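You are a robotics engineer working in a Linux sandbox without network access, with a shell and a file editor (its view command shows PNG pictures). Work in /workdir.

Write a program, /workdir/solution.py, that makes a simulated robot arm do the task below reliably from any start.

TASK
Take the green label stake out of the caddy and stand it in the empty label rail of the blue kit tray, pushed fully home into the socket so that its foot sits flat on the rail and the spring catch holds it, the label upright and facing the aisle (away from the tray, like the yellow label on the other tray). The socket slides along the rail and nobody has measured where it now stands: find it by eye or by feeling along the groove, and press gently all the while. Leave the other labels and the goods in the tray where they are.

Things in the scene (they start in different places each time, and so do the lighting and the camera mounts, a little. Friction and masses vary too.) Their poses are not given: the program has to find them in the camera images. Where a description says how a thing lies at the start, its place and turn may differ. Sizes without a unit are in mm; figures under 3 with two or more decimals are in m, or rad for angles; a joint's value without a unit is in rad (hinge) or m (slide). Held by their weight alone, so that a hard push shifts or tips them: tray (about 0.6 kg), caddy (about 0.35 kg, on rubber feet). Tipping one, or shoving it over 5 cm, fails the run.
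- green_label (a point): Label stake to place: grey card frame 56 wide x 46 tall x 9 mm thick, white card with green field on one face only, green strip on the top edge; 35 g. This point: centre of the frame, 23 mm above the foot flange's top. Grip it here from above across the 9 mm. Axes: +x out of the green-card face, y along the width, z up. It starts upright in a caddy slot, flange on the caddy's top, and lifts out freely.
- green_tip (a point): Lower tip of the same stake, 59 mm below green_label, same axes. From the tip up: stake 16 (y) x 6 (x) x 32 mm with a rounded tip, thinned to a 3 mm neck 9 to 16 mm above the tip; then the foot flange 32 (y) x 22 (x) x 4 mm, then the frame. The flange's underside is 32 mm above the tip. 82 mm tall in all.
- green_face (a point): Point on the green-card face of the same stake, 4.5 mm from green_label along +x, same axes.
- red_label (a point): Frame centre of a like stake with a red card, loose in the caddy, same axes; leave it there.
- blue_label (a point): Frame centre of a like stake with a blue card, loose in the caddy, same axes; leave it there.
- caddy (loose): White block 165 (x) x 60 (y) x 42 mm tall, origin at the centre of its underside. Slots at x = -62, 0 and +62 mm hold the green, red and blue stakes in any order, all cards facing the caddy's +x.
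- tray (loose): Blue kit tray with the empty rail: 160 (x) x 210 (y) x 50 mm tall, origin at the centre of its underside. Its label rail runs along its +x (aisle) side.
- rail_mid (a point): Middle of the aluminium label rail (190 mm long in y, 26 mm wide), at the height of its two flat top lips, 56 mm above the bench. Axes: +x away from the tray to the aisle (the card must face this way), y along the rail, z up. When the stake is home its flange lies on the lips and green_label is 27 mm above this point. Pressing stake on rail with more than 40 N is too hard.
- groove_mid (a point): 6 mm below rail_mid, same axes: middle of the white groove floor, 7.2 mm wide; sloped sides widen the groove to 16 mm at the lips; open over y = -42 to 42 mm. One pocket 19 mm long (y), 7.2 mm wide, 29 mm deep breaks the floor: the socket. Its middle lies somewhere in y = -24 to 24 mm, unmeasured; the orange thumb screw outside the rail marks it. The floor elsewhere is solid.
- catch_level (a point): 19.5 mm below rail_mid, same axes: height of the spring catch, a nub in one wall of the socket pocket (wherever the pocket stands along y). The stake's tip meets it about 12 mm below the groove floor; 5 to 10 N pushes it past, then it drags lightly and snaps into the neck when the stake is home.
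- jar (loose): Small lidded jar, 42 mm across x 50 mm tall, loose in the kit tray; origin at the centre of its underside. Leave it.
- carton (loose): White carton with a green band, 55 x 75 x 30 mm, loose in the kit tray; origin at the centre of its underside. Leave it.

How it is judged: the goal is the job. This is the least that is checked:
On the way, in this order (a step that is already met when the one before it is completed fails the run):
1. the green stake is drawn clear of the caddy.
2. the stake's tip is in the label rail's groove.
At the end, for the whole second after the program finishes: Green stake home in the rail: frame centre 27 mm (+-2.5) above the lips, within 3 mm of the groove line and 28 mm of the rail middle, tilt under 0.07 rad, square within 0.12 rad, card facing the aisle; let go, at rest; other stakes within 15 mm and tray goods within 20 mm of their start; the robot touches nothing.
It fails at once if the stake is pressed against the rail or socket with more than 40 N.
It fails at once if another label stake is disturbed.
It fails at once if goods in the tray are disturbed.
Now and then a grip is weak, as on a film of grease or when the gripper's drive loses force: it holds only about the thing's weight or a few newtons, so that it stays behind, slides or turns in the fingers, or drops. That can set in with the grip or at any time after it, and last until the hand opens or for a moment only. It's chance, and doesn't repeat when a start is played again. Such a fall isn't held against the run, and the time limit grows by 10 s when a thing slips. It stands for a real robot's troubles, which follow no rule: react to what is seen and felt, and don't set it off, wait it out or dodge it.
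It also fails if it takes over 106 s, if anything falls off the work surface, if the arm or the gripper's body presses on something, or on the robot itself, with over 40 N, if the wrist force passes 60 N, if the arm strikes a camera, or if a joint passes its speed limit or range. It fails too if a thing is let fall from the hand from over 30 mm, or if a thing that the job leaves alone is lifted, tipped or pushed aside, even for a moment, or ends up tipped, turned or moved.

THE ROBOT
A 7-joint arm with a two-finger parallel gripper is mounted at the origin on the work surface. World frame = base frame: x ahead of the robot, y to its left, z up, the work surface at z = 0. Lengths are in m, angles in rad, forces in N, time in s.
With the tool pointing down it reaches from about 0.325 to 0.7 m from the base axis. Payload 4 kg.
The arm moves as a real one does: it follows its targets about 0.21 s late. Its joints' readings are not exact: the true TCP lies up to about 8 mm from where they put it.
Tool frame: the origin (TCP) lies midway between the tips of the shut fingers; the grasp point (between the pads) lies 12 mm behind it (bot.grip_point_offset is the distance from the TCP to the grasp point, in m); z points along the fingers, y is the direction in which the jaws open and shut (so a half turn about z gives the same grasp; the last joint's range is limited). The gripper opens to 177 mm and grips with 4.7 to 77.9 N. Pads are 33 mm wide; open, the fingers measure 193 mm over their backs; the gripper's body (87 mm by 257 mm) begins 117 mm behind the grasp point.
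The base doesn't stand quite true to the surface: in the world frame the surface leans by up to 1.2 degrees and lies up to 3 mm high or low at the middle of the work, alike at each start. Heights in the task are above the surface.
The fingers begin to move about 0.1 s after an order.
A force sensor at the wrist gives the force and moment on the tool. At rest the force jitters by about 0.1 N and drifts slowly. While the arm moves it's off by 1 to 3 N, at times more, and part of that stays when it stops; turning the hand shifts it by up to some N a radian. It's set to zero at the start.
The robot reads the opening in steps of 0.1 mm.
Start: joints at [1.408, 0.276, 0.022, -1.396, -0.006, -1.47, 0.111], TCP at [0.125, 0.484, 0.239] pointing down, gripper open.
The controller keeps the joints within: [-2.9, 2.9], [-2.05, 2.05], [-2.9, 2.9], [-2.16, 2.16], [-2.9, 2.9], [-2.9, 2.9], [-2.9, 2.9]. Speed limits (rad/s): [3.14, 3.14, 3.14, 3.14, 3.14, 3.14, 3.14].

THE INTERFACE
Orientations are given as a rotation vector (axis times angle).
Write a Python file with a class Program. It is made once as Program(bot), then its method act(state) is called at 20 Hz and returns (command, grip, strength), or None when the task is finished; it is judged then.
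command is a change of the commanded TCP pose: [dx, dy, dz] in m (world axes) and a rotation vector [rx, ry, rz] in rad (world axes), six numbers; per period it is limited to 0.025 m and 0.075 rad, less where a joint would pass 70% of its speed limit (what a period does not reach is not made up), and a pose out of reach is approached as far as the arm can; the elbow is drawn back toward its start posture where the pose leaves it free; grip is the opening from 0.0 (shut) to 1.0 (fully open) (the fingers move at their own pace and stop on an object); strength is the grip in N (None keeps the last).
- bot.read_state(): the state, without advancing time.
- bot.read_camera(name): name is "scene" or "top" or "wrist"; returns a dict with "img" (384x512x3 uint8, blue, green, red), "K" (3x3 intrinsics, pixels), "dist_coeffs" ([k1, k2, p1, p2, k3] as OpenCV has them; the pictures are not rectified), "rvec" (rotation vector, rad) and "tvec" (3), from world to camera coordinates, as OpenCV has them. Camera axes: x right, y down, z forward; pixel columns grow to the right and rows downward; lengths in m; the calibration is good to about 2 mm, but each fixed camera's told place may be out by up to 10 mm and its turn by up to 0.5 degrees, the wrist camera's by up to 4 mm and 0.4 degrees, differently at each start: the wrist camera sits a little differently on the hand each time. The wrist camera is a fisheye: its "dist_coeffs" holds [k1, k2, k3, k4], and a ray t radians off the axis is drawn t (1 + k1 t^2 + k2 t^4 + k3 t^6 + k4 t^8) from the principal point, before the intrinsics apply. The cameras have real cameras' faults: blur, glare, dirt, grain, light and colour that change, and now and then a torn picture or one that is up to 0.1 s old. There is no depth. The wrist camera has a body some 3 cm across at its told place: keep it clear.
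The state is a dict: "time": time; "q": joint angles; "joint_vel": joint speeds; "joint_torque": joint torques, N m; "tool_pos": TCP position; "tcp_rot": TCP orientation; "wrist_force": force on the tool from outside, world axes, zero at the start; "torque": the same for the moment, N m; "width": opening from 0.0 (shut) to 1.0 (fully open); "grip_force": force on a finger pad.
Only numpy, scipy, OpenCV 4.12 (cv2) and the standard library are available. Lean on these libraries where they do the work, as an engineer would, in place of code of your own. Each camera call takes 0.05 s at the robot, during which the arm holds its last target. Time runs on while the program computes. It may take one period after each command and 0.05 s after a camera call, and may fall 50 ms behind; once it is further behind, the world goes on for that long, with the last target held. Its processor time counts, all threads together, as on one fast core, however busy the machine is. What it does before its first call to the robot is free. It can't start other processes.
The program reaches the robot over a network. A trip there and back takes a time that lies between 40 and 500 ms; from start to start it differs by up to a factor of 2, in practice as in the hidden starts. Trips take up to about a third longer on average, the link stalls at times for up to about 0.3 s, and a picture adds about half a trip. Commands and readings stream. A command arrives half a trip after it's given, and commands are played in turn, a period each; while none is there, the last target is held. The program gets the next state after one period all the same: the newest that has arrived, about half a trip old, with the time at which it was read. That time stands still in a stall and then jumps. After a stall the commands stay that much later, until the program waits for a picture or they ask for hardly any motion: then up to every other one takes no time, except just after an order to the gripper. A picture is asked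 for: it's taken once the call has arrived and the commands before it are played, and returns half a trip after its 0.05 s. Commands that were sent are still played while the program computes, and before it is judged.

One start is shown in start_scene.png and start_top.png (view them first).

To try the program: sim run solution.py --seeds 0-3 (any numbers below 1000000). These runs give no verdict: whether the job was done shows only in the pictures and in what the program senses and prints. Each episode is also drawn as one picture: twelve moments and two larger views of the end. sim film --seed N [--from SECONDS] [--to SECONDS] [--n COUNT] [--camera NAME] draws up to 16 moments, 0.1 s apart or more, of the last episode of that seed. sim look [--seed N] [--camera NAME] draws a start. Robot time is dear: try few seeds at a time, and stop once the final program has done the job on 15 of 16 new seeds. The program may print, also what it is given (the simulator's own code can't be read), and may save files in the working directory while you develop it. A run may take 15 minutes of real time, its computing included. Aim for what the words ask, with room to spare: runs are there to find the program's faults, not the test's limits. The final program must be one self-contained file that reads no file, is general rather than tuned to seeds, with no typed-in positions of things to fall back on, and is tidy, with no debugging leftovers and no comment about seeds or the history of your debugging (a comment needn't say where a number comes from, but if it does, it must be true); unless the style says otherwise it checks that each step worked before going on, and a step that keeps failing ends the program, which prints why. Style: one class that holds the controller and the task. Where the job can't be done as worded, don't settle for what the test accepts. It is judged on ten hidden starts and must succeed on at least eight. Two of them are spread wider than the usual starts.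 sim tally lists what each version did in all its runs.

View /workdir/start_scene.png

View /workdir/start_top.png

```bash
cd /workdir; ls -la; sim --help; sim run --help; sim look --help; sim film --help; nproc; python3 -c "import cv2,scipy,numpy;print(cv2.__version__,scipy.__version__,numpy.__version__)"
```

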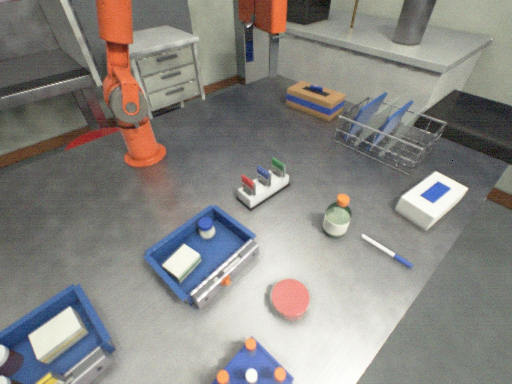

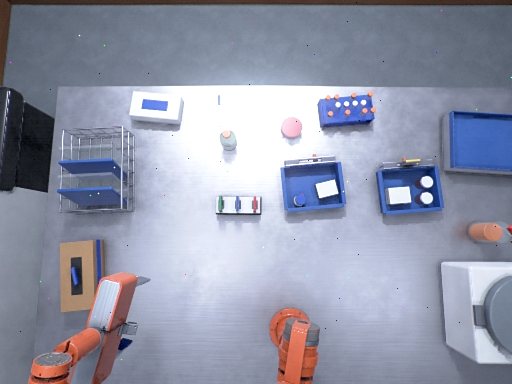

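```text
total 604
drwxr-xr-x  3 agent agent   4096 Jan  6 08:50 .
drwxr-xr-x 23 root  root    4096 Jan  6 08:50 ..
drwxr-xr-x  2 agent agent   4096 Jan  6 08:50 pics
-rw-r--r--  1 agent agent 358848 Jan  1  1970 start_scene.png
-rw-r--r--  1 agent agent 243800 Jan  1  1970 start_top.png
usage: sim [-h] {run,look,film,tally} ...

positional arguments:
  {run,look,film,tally}

options:
  -h, --help            show this help message and exit
usage: sim run [-h] [--seeds SEEDS] [--film] program

positional arguments:
  program

options:
  -h, --help     show this help message and exit
  --seeds SEEDS
  --film
usage: sim look [-h] [--seed SEED] [--camera CAMERA]

options:
  -h, --help       show this help message and exit
  --seed SEED
  --camera CAMERA
usage: sim film [-h] [--seed SEED] [--from START] [--to STOP] [--n N]
                [--camera CAMERA]

options:
  -h, --help       show this help message and exit
  --seed SEED
  --from START
  --to STOP
  --n N
  --camera CAMERA
4
4.12.0 1.16.1 2.3.5
```

```bash
cd /workdir; for s in 0 1 2 3 4 5; do sim look --seed $s --camera top; sim look --seed $s --camera scene; done; sim look --seed 0 --camera wrist; ls pics; sim tally
```

```text
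picture: /workdir/pics/look_1.png
picture: /workdir/pics/look_2.png
picture: /workdir/pics/look_3.png
picture: /workdir/pics/look_4.png
picture: /workdir/pics/look_5.png
picture: /workdir/pics/look_6.png
picture: /workdir/pics/look_7.png
picture: /workdir/pics/look_8.png
picture: /workdir/pics/look_9.png
picture: /workdir/pics/look_10.png
picture: /workdir/pics/look_11.png
picture: /workdir/pics/look_12.png
picture: /workdir/pics/look_13.png
look_1.png
look_10.png
look_11.png
look_12.png
look_13.png
look_2.png
look_3.png
look_4.png
look_5.png
look_6.png
look_7.png
look_8.png
look_9.png
no runs yet
```

```bash
cd /workdir; python3 -c "
import cv2,numpy as np
im=[cv2.imread(f'pics/look_{i}.png') for i in range(1,14)]
print([i.shape for i in im])
cv2.imwrite('a.png',np.vstack([np.hstack(im[0:6:2]),np.hstack(im[6:12:2])]))
cv2.imwrite('b.png',np.vstack([np.hstack(im[1:6:2]),np.hstack(im[7:12:2])]))
"
```

View /workdir/a.png

View /workdir/b.png

View /workdir/pics/look_13.png

```text
[(384, 512, 3), (384, 512, 3), (384, 512, 3), (384, 512, 3), (384, 512, 3), (384, 512, 3), (384, 512, 3), (384, 512, 3), (384, 512, 3), (384, 512, 3), (384, 512, 3), (384, 512, 3), (384, 512, 3)]
```

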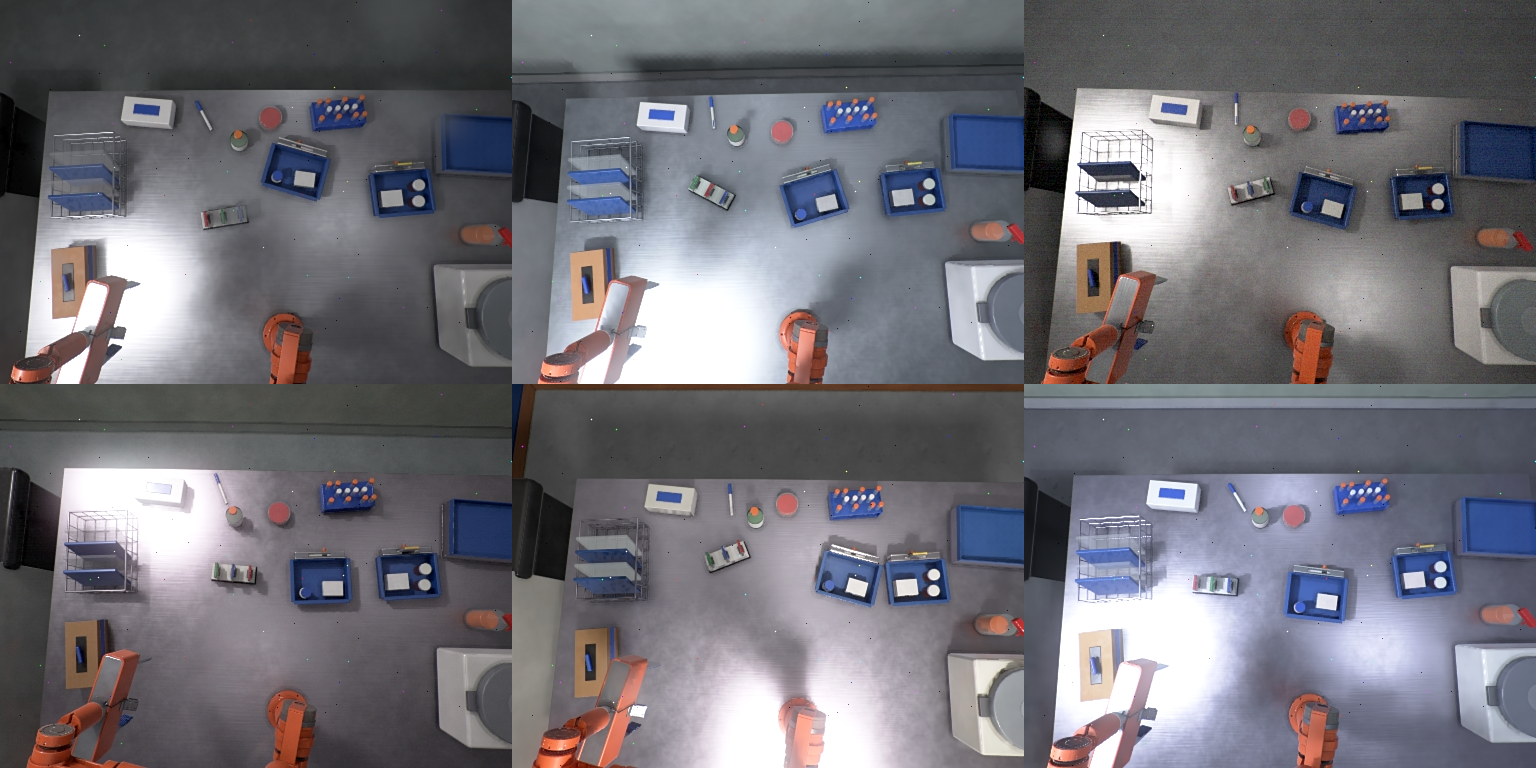

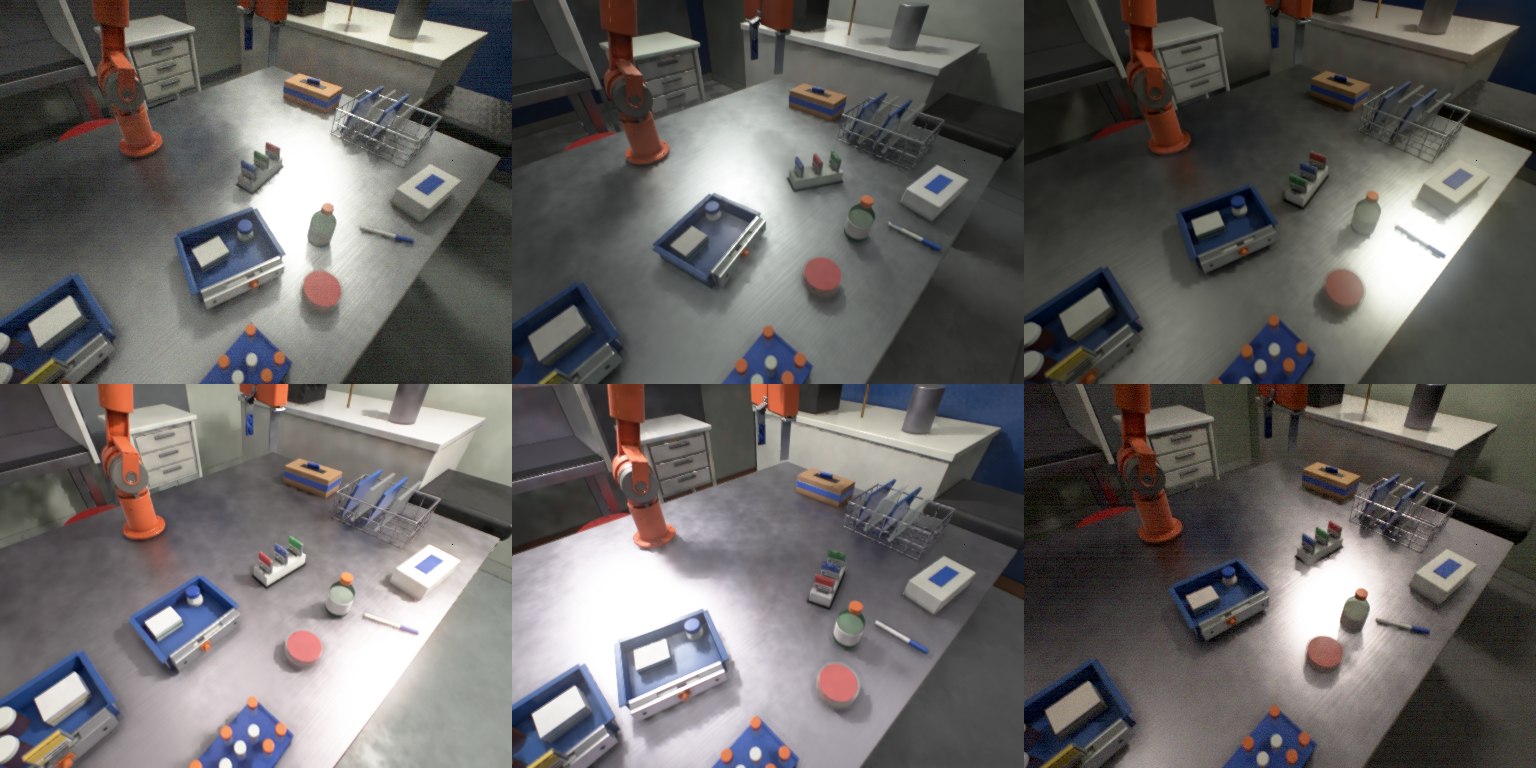

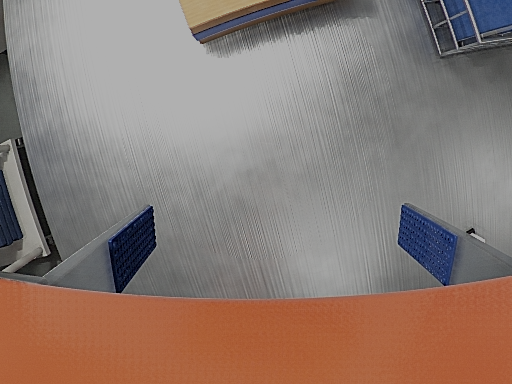

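```bash
cd /workdir; mkdir -p d; cat > p0.py <<'E'
import numpy as np, pickle, os, time
class Program:
    def __init__(s,bot):
        s.bot=bot
    def act(s,st):
        o={'st':st,'gpo':s.bot.grip_point_offset}
        for n in ('top','scene','wrist'):
            o[n]=s.bot.read_camera(n)
        o['top2']=s.bot.read_camera('top')
        print(s.bot.read_state()['time'])
        i=len([f for f in os.listdir('/workdir/d') if f.startswith('p0')])
        pickle.dump(o,open(f'/workdir/d/p0_{os.getpid()}_{int(time.time()*1000)%10**7}.pk','wb'))
        return None
E
sim run p0.py --seeds 0-11; ls d; python3 -c "
import pickle,glob,numpy as np
np.set_printoptions(precision=4,suppress=True)
from scipy.spatial.transform import Rotation as R
for f in sorted(glob.glob('d/p0*'))[:3]:
    o=pickle.load(open(f,'rb'));print(o['st'],o['gpo'])
    for n in ('top','scene','wrist'):
        c=o[n];r=R.from_rotvec(np.ravel(c['rvec'])).as_matrix();p=-r.T@np.ravel(c['tvec']);print(n,list(c),c['K'],c['dist_coeffs'],p,r)
    T=R.from_rotvec(o['st']['tcp_rot']).as_matrix();print(T, T.T@(p-o['st']['tool_pos']),T.T@r.T)
"
```

```text
seed 0: ran (3.04 s)
  peaks (forces smoothed over 0.04 s; joint_speed as a share of its limit): {'wrist_N': 0.17, 'joint_speed': 0.0}
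  printed:
    1.6167
seed 1: ran (2.79 s)
  peaks (forces smoothed over 0.04 s; joint_speed as a share of its limit): {'wrist_N': 0.17, 'joint_speed': 0.0}
  printed:
    1.3833
seed 2: ran (3.52 s)
  peaks (forces smoothed over 0.04 s; joint_speed as a share of its limit): {'wrist_N': 0.17, 'joint_speed': 0.0}
  printed:
    2.05
seed 3: ran (2.95 s)
  peaks (forces smoothed over 0.04 s; joint_speed as a share of its limit): {'wrist_N': 0.17, 'joint_speed': 0.0}
  printed:
    1.5333
seed 4: ran (2.97 s)
  peaks (forces smoothed over 0.04 s; joint_speed as a share of its limit): {'wrist_N': 0.17, 'joint_speed': 0.0}
  printed:
    1.55
seed 5: ran (3.51 s)
  peaks (forces smoothed over 0.04 s; joint_speed as a share of its limit): {'wrist_N': 0.17, 'joint_speed': 0.0}
  printed:
    2.0417
seed 6: ran (3.46 s)
  peaks (forces smoothed over 0.04 s; joint_speed as a share of its limit): {'wrist_N': 0.17, 'joint_speed': 0.0}
  printed:
    2.0
seed 7: ran (2.77 s)
  peaks (forces smoothed over 0.04 s; joint_speed as a share of its limit): {'wrist_N': 0.17, 'joint_speed': 0.0}
  printed:
    1.3667
seed 8: ran (2.82 s)
  peaks (forces smoothed over 0.04 s; joint_speed as a share of its limit): {'wrist_N': 0.17, 'joint_speed': 0.0}
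  printed:
    1.4083
seed 9: ran (3.08 s)
  peaks (forces smoothed over 0.04 s; joint_speed as a share of its limit): {'wrist_N': 0.17, 'joint_speed': 0.0}
  printed:
    1.6417
seed 10: ran (2.78 s)
  peaks (forces smoothed over 0.04 s; joint_speed as a share of its limit): {'wrist_N': 0.17, 'joint_speed': 0.0}
  printed:
    1.375
seed 11: ran (3.6 s)
  peaks (forces smoothed over 0.04 s; joint_speed as a share of its limit): {'wrist_N': 0.17, 'joint_speed': 0.0}
  printed:
    2.125
12 run
p0_1646_6745179.pk
p0_1647_6745779.pk
p0_1650_6745053.pk
p0_1653_6745031.pk
p0_2673_6750332.pk
p0_2676_6750760.pk
p0_2679_6751723.pk
p0_2682_6751657.pk
p0_3593_6756347.pk
p0_3653_6757679.pk
p0_3656_6757557.pk
p0_3659_6758400.pk
{'time': 0.0, 'q': array([ 1.406 ,  0.2757,  0.026 , -1.3963, -0.006 , -1.4678,  0.1131]), 'joint_vel': array([ 0.0001, -0.0009,  0.0004,  0.0007,  0.0011,  0.0018,  0.0003]), 'joint_torque': array([  0.5505, -28.9232,  -0.6964,  15.3885,  -1.6211,  -0.0316,
         0.0224]), 'tool_pos': array([0.124 , 0.4853, 0.2383]), 'tcp_rot': array([-2.4816, -1.923 , -0.0008]), 'wrist_force': array([0., 0., 0.]), 'torque': array([-0.0014, -0.0009, -0.002 ]), 'grip_force': 0.0, 'width': 0.9999098083427284} 0.0115
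top ['img', 'K', 'dist_coeffs', 'rvec', 'tvec'] [[313.136   0.    255.148]
 [  0.    312.776 190.724]
 [  0.      0.      1.   ]] [-0.0547  0.0615  0.0004  0.0008 -0.0205] [0.3562 0.0961 1.1997] [[-0.0101 -0.9999 -0.0078]
 [-0.9887  0.0112 -0.1494]
 [ 0.1495  0.0062 -0.9887]]
scene ['img', 'K', 'dist_coeffs', 'rvec', 'tvec'] [[262.3644   0.     255.5   ]
 [  0.     262.3644 191.5   ]
 [  0.       0.       1.    ]] [-0.0058  0.0002  0.      0.      0.    ] [ 0.894  -0.2495  0.6043] [[ 0.6762  0.7364  0.0208]
 [ 0.535  -0.4714 -0.7011]
 [-0.5065  0.4853 -0.7127]]
wrist ['img', 'K', 'dist_coeffs', 'rvec', 'tvec'] [[335.44   0.   255.5 ]
 [  0.   335.2  191.5 ]
 [  0.     0.     1.  ]] [-0.012  0.     0.     0.   ] [0.1262 0.5546 0.4633] [[ 0.9684 -0.2493 -0.0015]
 [-0.2441 -0.9493  0.1979]
 [-0.0508 -0.1913 -0.9802]]
[[ 0.2496  0.9683 -0.0009]
 [ 0.9683 -0.2496  0.002 ]
 [ 0.0017 -0.0013 -1.    ]] [ 0.068  -0.0155 -0.2248] [[ 0.0003 -0.9799 -0.1996]
 [ 1.      0.0004 -0.0001]
 [ 0.0002 -0.1996  0.9799]]
{'time': 0.0, 'q': array([ 1.406 ,  0.2757,  0.026 , -1.3963, -0.006 , -1.4678,  0.1131]), 'joint_vel': array([ 0.002 , -0.    ,  0.0021, -0.0001,  0.0011,  0.0004,  0.0003]), 'joint_torque': array([  0.55  , -28.9212,  -0.721 ,  15.3882,  -1.6145,  -0.03  ,
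        -0.0037]), 'tool_pos': array([0.124 , 0.4853, 0.2383]), 'tcp_rot': array([-2.4816, -1.9231, -0.0008]), 'wrist_force': array([0., 0., 0.]), 'torque': array([ 0.0005,  0.0026, -0.0014]), 'grip_force': 0.0, 'width': 0.9999098083427284} 0.0115
top ['img', 'K', 'dist_coeffs', 'rvec', 'tvec'] [[313.136   0.    255.148]
 [  0.    312.776 190.724]
 [  0.      0.      1.   ]] [-0.0547  0.0615  0.0004  0.0008 -0.0205] [0.3483 0.123  1.2275] [[ 0.0135 -0.9998  0.0168]
 [-0.9877 -0.0159 -0.1557]
 [ 0.1559 -0.0145 -0.9877]]
scene ['img', 'K', 'dist_coeffs', 'rvec', 'tvec'] [[262.3644   0.     255.5   ]
 [  0.     262.3644 191.5   ]
 [  0.       0.       1.    ]] [-0.0058  0.0002  0.      0.      0.    ] [ 0.9123 -0.2399  0.5865] [[ 0.6628  0.7488  0.0038]
 [ 0.5357 -0.4706 -0.7011]
 [-0.5232  0.4667 -0.7131]]
wrist ['img', 'K', 'dist_coeffs', 'rvec', 'tvec'] [[335.44   0.   255.5 ]
 [  0.   335.2  191.5 ]
 [  0.     0.     1.  ]] [-0.012  0.     0.     0.   ] [0.1263 0.5546 0.4632] [[ 0.9684 -0.2493 -0.0015]
 [-0.2441 -0.9493  0.1979]
 [-0.0508 -0.1913 -0.9802]]
[[ 0.2496  0.9683 -0.0009]
 [ 0.9683 -0.2496  0.002 ]
 [ 0.0017 -0.0013 -1.    ]] [ 0.068  -0.0154 -0.2248] [[ 0.0003 -0.9799 -0.1996]
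 [ 1.      0.0003 -0.0001]
 [ 0.0002 -0.1996  0.9799]]
{'time': 0.0, 'q': array([ 1.406 ,  0.2757,  0.026 , -1.3963, -0.006 , -1.4678,  0.1131]), 'joint_vel': array([ 0.0003, -0.0005,  0.0026,  0.0017,  0.0013,  0.001 ,  0.0006]), 'joint_torque': array([  0.5537, -28.899 ,  -0.6848,  15.4173,  -1.5995,  -0.0223,
         0.0221]), 'tool_pos': array([0.124 , 0.4853, 0.2383]), 'tcp_rot': array([-2.4816, -1.923 , -0.0008]), 'wrist_force': array([0., 0., 0.]), 'torque': array([ 0.002 , -0.0046,  0.0014]), 'grip_force': 0.0, 'width': 0.9999098083427284} 0.0115
top ['img', 'K', 'dist_coeffs', 'rvec', 'tvec'] [[313.136   0.    255.148]
 [  0.    312.776 190.724]
 [  0.      0.      1.   ]] [-0.0547  0.0615  0.0004  0.0008 -0.0205] [0.3335 0.108  1.2173] [[-0.0197 -0.9997 -0.0158]
 [-0.9871  0.0219 -0.1585]
 [ 0.1588  0.0125 -0.9872]]
scene ['img', 'K', 'dist_coeffs', 'rvec', 'tvec'] [[262.3644   0.     255.5   ]
 [  0.     262.3644 191.5   ]
 [  0.       0.       1.    ]] [-0.0058  0.0002  0.      0.      0.    ] [ 0.8992 -0.2693  0.562 ] [[ 0.6985  0.7151  0.0274]
 [ 0.497  -0.4572 -0.7375]
 [-0.5149  0.5287 -0.6748]]
wrist ['img', 'K', 'dist_coeffs', 'rvec', 'tvec'] [[335.44   0.   255.5 ]
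 [  0.   335.2  191.5 ]
 [  0.     0.     1.  ]] [-0.012  0.     0.     0.   ] [0.1262 0.5546 0.4633] [[ 0.9684 -0.2493 -0.0015]
 [-0.2441 -0.9493  0.1979]
 [-0.0508 -0.1913 -0.9802]]
[[ 0.2496  0.9683 -0.0009]
 [ 0.9683 -0.2496  0.002 ]
 [ 0.0017 -0.0013 -1.    ]] [ 0.068  -0.0154 -0.2248] [[ 0.0003 -0.9799 -0.1996]
 [ 1.      0.0003 -0.0001]
 [ 0.0002 -0.1996  0.9799]]
```

```bash
cd /workdir; cat > t1.py <<'E'
import pickle,glob,numpy as np,cv2
ims=[]
for f in sorted(glob.glob('d/p0*')):
    o=pickle.load(open(f,'rb'));c=o['top']
    xs=np.arange(0.75,0.25,-0.002);ys=np.arange(0.45,-0.55,-0.002)
    X,Y=np.meshgrid(xs,ys,indexing='ij');P=np.stack([X,Y,X*0+0.056],-1).reshape(-1,3)
    uv=cv2.projectPoints(P,c['rvec'],c['tvec'],c['K'],c['dist_coeffs'])[0].reshape(*X.shape,2).astype(np.float32)
    ims.append(cv2.remap(c['img'],uv,None,cv2.INTER_CUBIC))
cv2.imwrite('a.png',np.vstack([np.hstack(ims[i:i+3]) for i in range(0,12,3)]))
E
python3 t1.py
```

View /workdir/a.png

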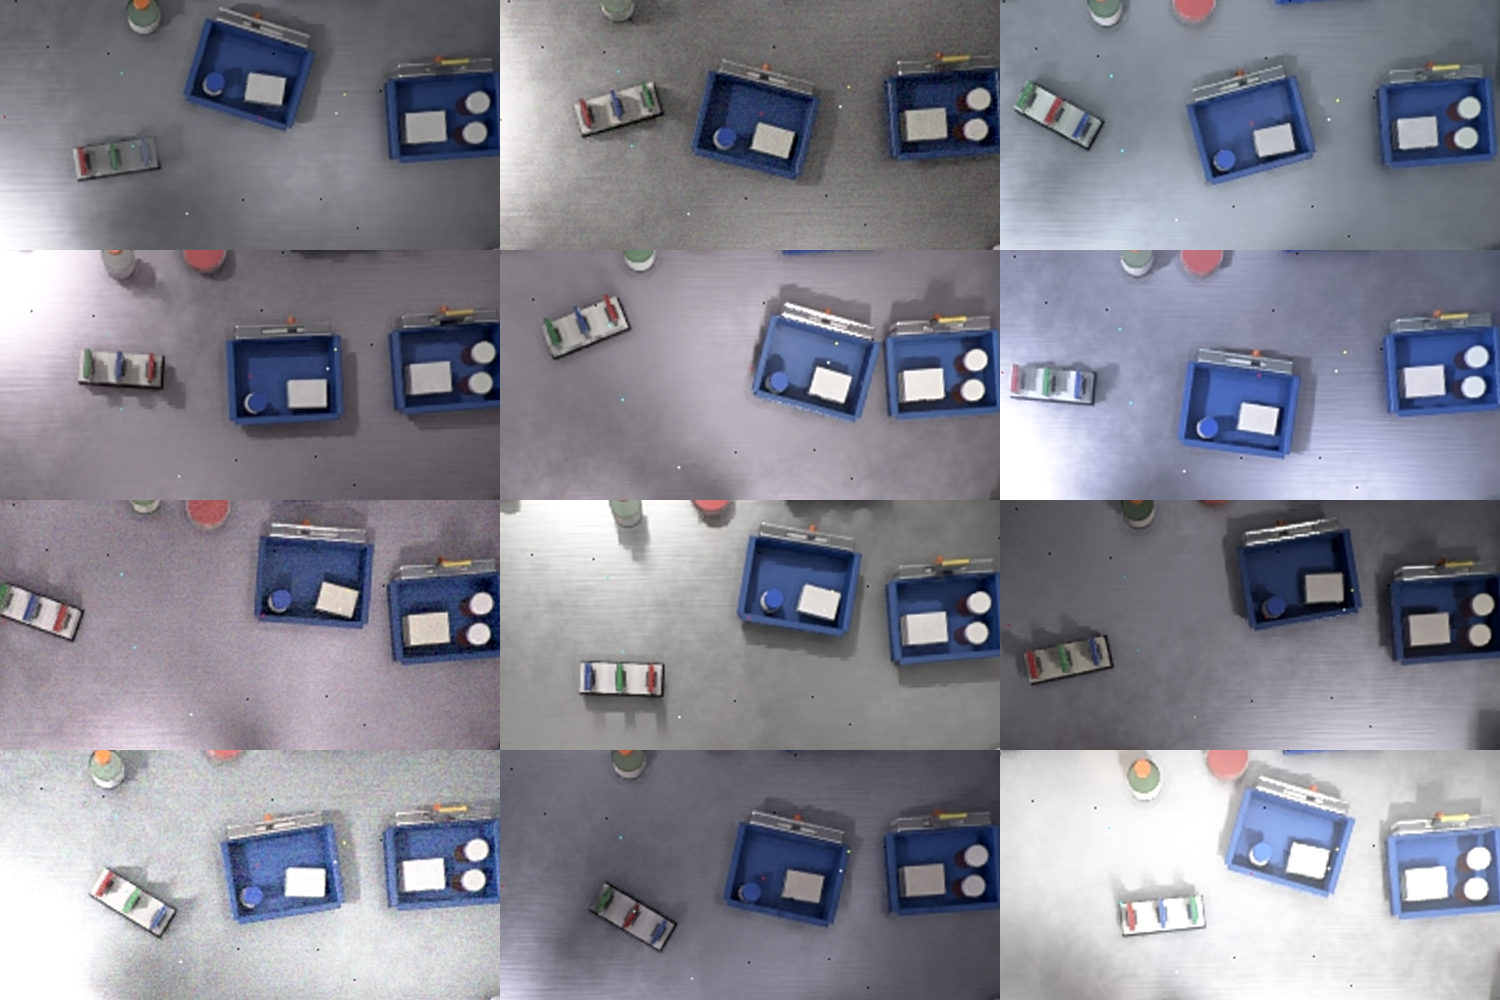

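```bash
cd /workdir; cat > coarse.py <<'E'
import itertools
import cv2, numpy as np
from scipy.spatial.transform import Rotation as Rot

def rz(a): return Rot.from_rotvec([0,0,a]).as_matrix()
def cam_of(c,fish):
    R=Rot.from_rotvec(np.ravel(c['rvec'])).as_matrix()
    return dict(img=c['img'],K=np.array(c['K']),D=np.ravel(c['dist_coeffs']),R=R,t=np.ravel(c['tvec']),fish=fish)
def project(cam,P):
    q=P@cam['R'].T+cam['t'];D=cam['D']
    if cam['fish']:
        r=np.hypot(q[...,0],q[...,1])+1e-12;t=np.arctan2(r,q[...,2]);t2=t*t
        s=t*(1+t2*(D[0]+t2*(D[1]+t2*(D[2]+t2*D[3]))))/r;x=q[...,0]*s;y=q[...,1]*s
    else:
        a=q[...,0]/q[...,2];b=q[...,1]/q[...,2];r2=np.minimum(a*a+b*b,1.5)
        s=1+r2*(D[0]+r2*(D[1]+r2*D[4]))
        x=a*s+2*D[2]*a*b+D[3]*(r2+2*a*a);y=b*s+D[2]*(r2+2*b*b)+2*D[3]*a*b
    K=cam['K'];return np.stack([K[0,0]*x+K[0,2],K[1,1]*y+K[1,2]],-1)
def plan(cam,img,o,R,xs,ys):
    P=o+xs[:,None,None]*R[:,0]+ys[None,:,None]*R[:,1]
    return cv2.remap(img,project(cam,P).astype(np.float32),None,cv2.INTER_LINEAR,borderMode=cv2.BORDER_REPLICATE)
def colours(img):
    f=np.log(cv2.GaussianBlur(img.astype(np.float32),(0,0),0.7)+12)
    f-=f.mean(2,keepdims=True)
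    f-=np.median(f[::4,::4].reshape(-1,3),0)
    b,g,r=cv2.split(f)
    return dict(red=r-np.maximum(g,b),green=g-np.maximum(r,b),blue=b-np.maximum(r,g),yellow=np.minimum(r,g)-b,orange=np.minimum(r-g,r-b))
def sweep(m,yaw):
    n=m.shape[0];M=cv2.getRotationMatrix2D(((n-1)/2,(n-1)/2),-np.degrees(yaw),1)
    return cv2.warpAffine(m,M,(n,n))
def find_caddy(cam):
    col=colours(cam['img']);res=.004;ax=np.arange(-.6,.6001,res);o=np.array([.45,0,.088])
    m=plan(cam,np.clip(cv2.merge([col[k] for k in('red','green','blue')]),0,.25),o,np.eye(3),ax,ax)
    best=[]
    for yaw in np.radians(np.arange(0,180,6)):
        w=sweep(m,yaw);s=cv2.blur(w,(11,3))
        s=s-np.maximum(np.roll(s,5,0),np.roll(s,-5,0))
        s=cv2.dilate(s,np.ones((3,1)))
        sl=[np.roll(s,k,0) for k in(15,0,-15)]
        for p in itertools.permutations(range(3)):
            sc=np.cbrt(np.maximum(sl[p[0]][...,0],0)*np.maximum(sl[p[1]][...,1],0)*np.maximum(sl[p[2]][...,2],0))
            _,v,_,(j,i)=cv2.minMaxLoc(sc)
            best.append((v,o+rz(yaw)@[ax[i],ax[j],0],yaw,p))
    return max(best,key=lambda b:b[0])
def find_tray(cam):
    col=colours(cam['img']);res=.004;ax=np.arange(-.6,.6001,res);o=np.array([.45,0,.05])
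    m=plan(cam,cv2.merge([np.clip(col['blue']/.25,0,1),np.clip(col['orange'],0,.4),np.clip(col['yellow'],0,.4)]),o,np.eye(3),ax,ax)
    c=[]
    for yaw in np.radians(np.arange(0,180,4)):
        w=sweep(m[...,0],yaw)
        box=lambda a,b:cv2.boxFilter(w,-1,(b,a),normalize=False)
        A=box(39,53);s=(A-box(33,47))/(39*53-33*47)-(box(47,61)-box(41,55))/(47*61-41*55)
        for k in range(3):
            _,v,_,(j,i)=cv2.minMaxLoc(s);c.append((v,o+rz(yaw)@[ax[i],ax[j],0],yaw));cv2.circle(s,(j,i),25,-1,-1)
    c.sort(key=lambda b:-b[0]);out=[]
    for v,p,yaw in c:
        if v>.5 and all(np.linalg.norm(p-q[1])>.1 for q in out):
            r=[]
            for y in(yaw,yaw-np.pi):
                xs=np.arange(.08,.135,.002);ys=np.arange(-.05,.05,.002)
                r.append((cv2.blur(plan(cam,col['orange'],p,rz(y),xs,ys),(5,5)).max(),y,np.clip(plan(cam,col['yellow'],p,rz(y),xs,ys)-.1,0,None).sum()))
            r.sort(reverse=True)
            out.append((v,p,r[0][1],r[0][0],r[1][0],r[0][2]))
    return out
if __name__=='__main__':
    import pickle,glob,time
    np.set_printoptions(precision=3,suppress=True)
    for f in sorted(glob.glob('d/p0*')):
        cam=cam_of(pickle.load(open(f,'rb'))['top'],False);t=time.process_time()
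        print(find_caddy(cam),time.process_time()-t)
        for r in find_tray(cam):print('    ',np.hstack(r))
        print(time.process_time()-t)
E
python3 coarse.py
```

```text
(0.137897327542305, array([0.437, 0.214, 0.088]), np.float64(1.7802358370342162), (2, 1, 0)) 0.201783704
0.2735995189999999
(0.20258036255836487, array([0.536, 0.213, 0.088]), np.float64(1.8849555921538759), (2, 0, 1)) 0.13422265300000014
     [ 0.51   0.497 -0.068  0.05  -0.279  0.271  0.022  2.149]
0.20774908000000014
(0.2190593183040619, array([0.524, 0.336, 0.088]), np.float64(1.0471975511965976), (1, 2, 0)) 0.13925373800000007
     [ 0.579  0.49  -0.051  0.05   0.279  0.293 -0.014  1.056]
0.21040479200000006
(0.19893673062324524, array([0.514, 0.208, 0.088]), np.float64(1.5707963267948966), (0, 2, 1)) 0.11750739999999982
0.18577223199999993
(0.21297717094421387, array([0.606, 0.28 , 0.088]), np.float64(1.9896753472735358), (0, 2, 1)) 0.1186773510000001
     [ 0.614  0.516 -0.177  0.05  -0.279  0.248 -0.011  0.632]
     [ 0.513  0.502 -0.432  0.05   0.     0.309 -0.005 49.397]
0.1822051800000002
(0.18928328156471252, array([0.482, 0.348, 0.088]), np.float64(1.5707963267948966), (2, 1, 0)) 0.12467975600000014
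     [ 0.538  0.429 -0.033  0.05  -0.14   0.319 -0.014  2.716]
0.20121788499999993
(0.22107139229774475, array([0.531, 0.378, 0.088]), np.float64(1.2566370614359172), (0, 2, 1)) 0.15484360899999983
     [ 0.531  0.586 -0.182  0.05  -0.07   0.272  0.002  1.833]
0.22559659299999968
(0.22905771434307098, array([0.394, 0.204, 0.088]), np.float64(1.5707963267948966), (0, 1, 2)) 0.13058445100000027
0.20131135500000008
(0.21444831788539886, array([0.432, 0.315, 0.088]), np.float64(1.7802358370342162), (2, 1, 0)) 0.13493907400000005
     [ 0.691  1.032 -0.525  0.05   1.536 -0.194 -0.679  0.   ]
     [ 0.636  1.017  0.497  0.05  -3.072  0.013 -0.935  3.249]
     [ 0.611  0.594 -0.158  0.05   0.209  0.259  0.001  2.171]
     [ 0.588  0.514 -0.461  0.05   0.07   0.313  0.006 57.504]
0.21014698199999993
(0.18839451670646667, array([0.445, 0.183, 0.088]), np.float64(1.0471975511965976), (2, 1, 0)) 0.1342895340000001
     [ 0.554  0.502 -0.112  0.05   0.209  0.267  0.01   1.007]
0.20629615899999987
(0.1916254609823227, array([0.416, 0.181, 0.088]), np.float64(1.0471975511965976), (1, 2, 0)) 0.13003050000000016
     [ 0.568  0.503 -0.118  0.05  -0.209  0.35  -0.008  2.576]
0.19809971199999987
(0.15146267414093018, array([0.425, 0.122, 0.088]), np.float64(1.6755160819145565), (2, 0, 1)) 0.14837124400000024
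     [ 0.618  0.563 -0.128  0.05  -0.279  0.202  0.     0.079]
     [ 0.542  0.505 -0.437  0.05   0.07   0.215  0.004 18.039]
0.21882541800000022
```

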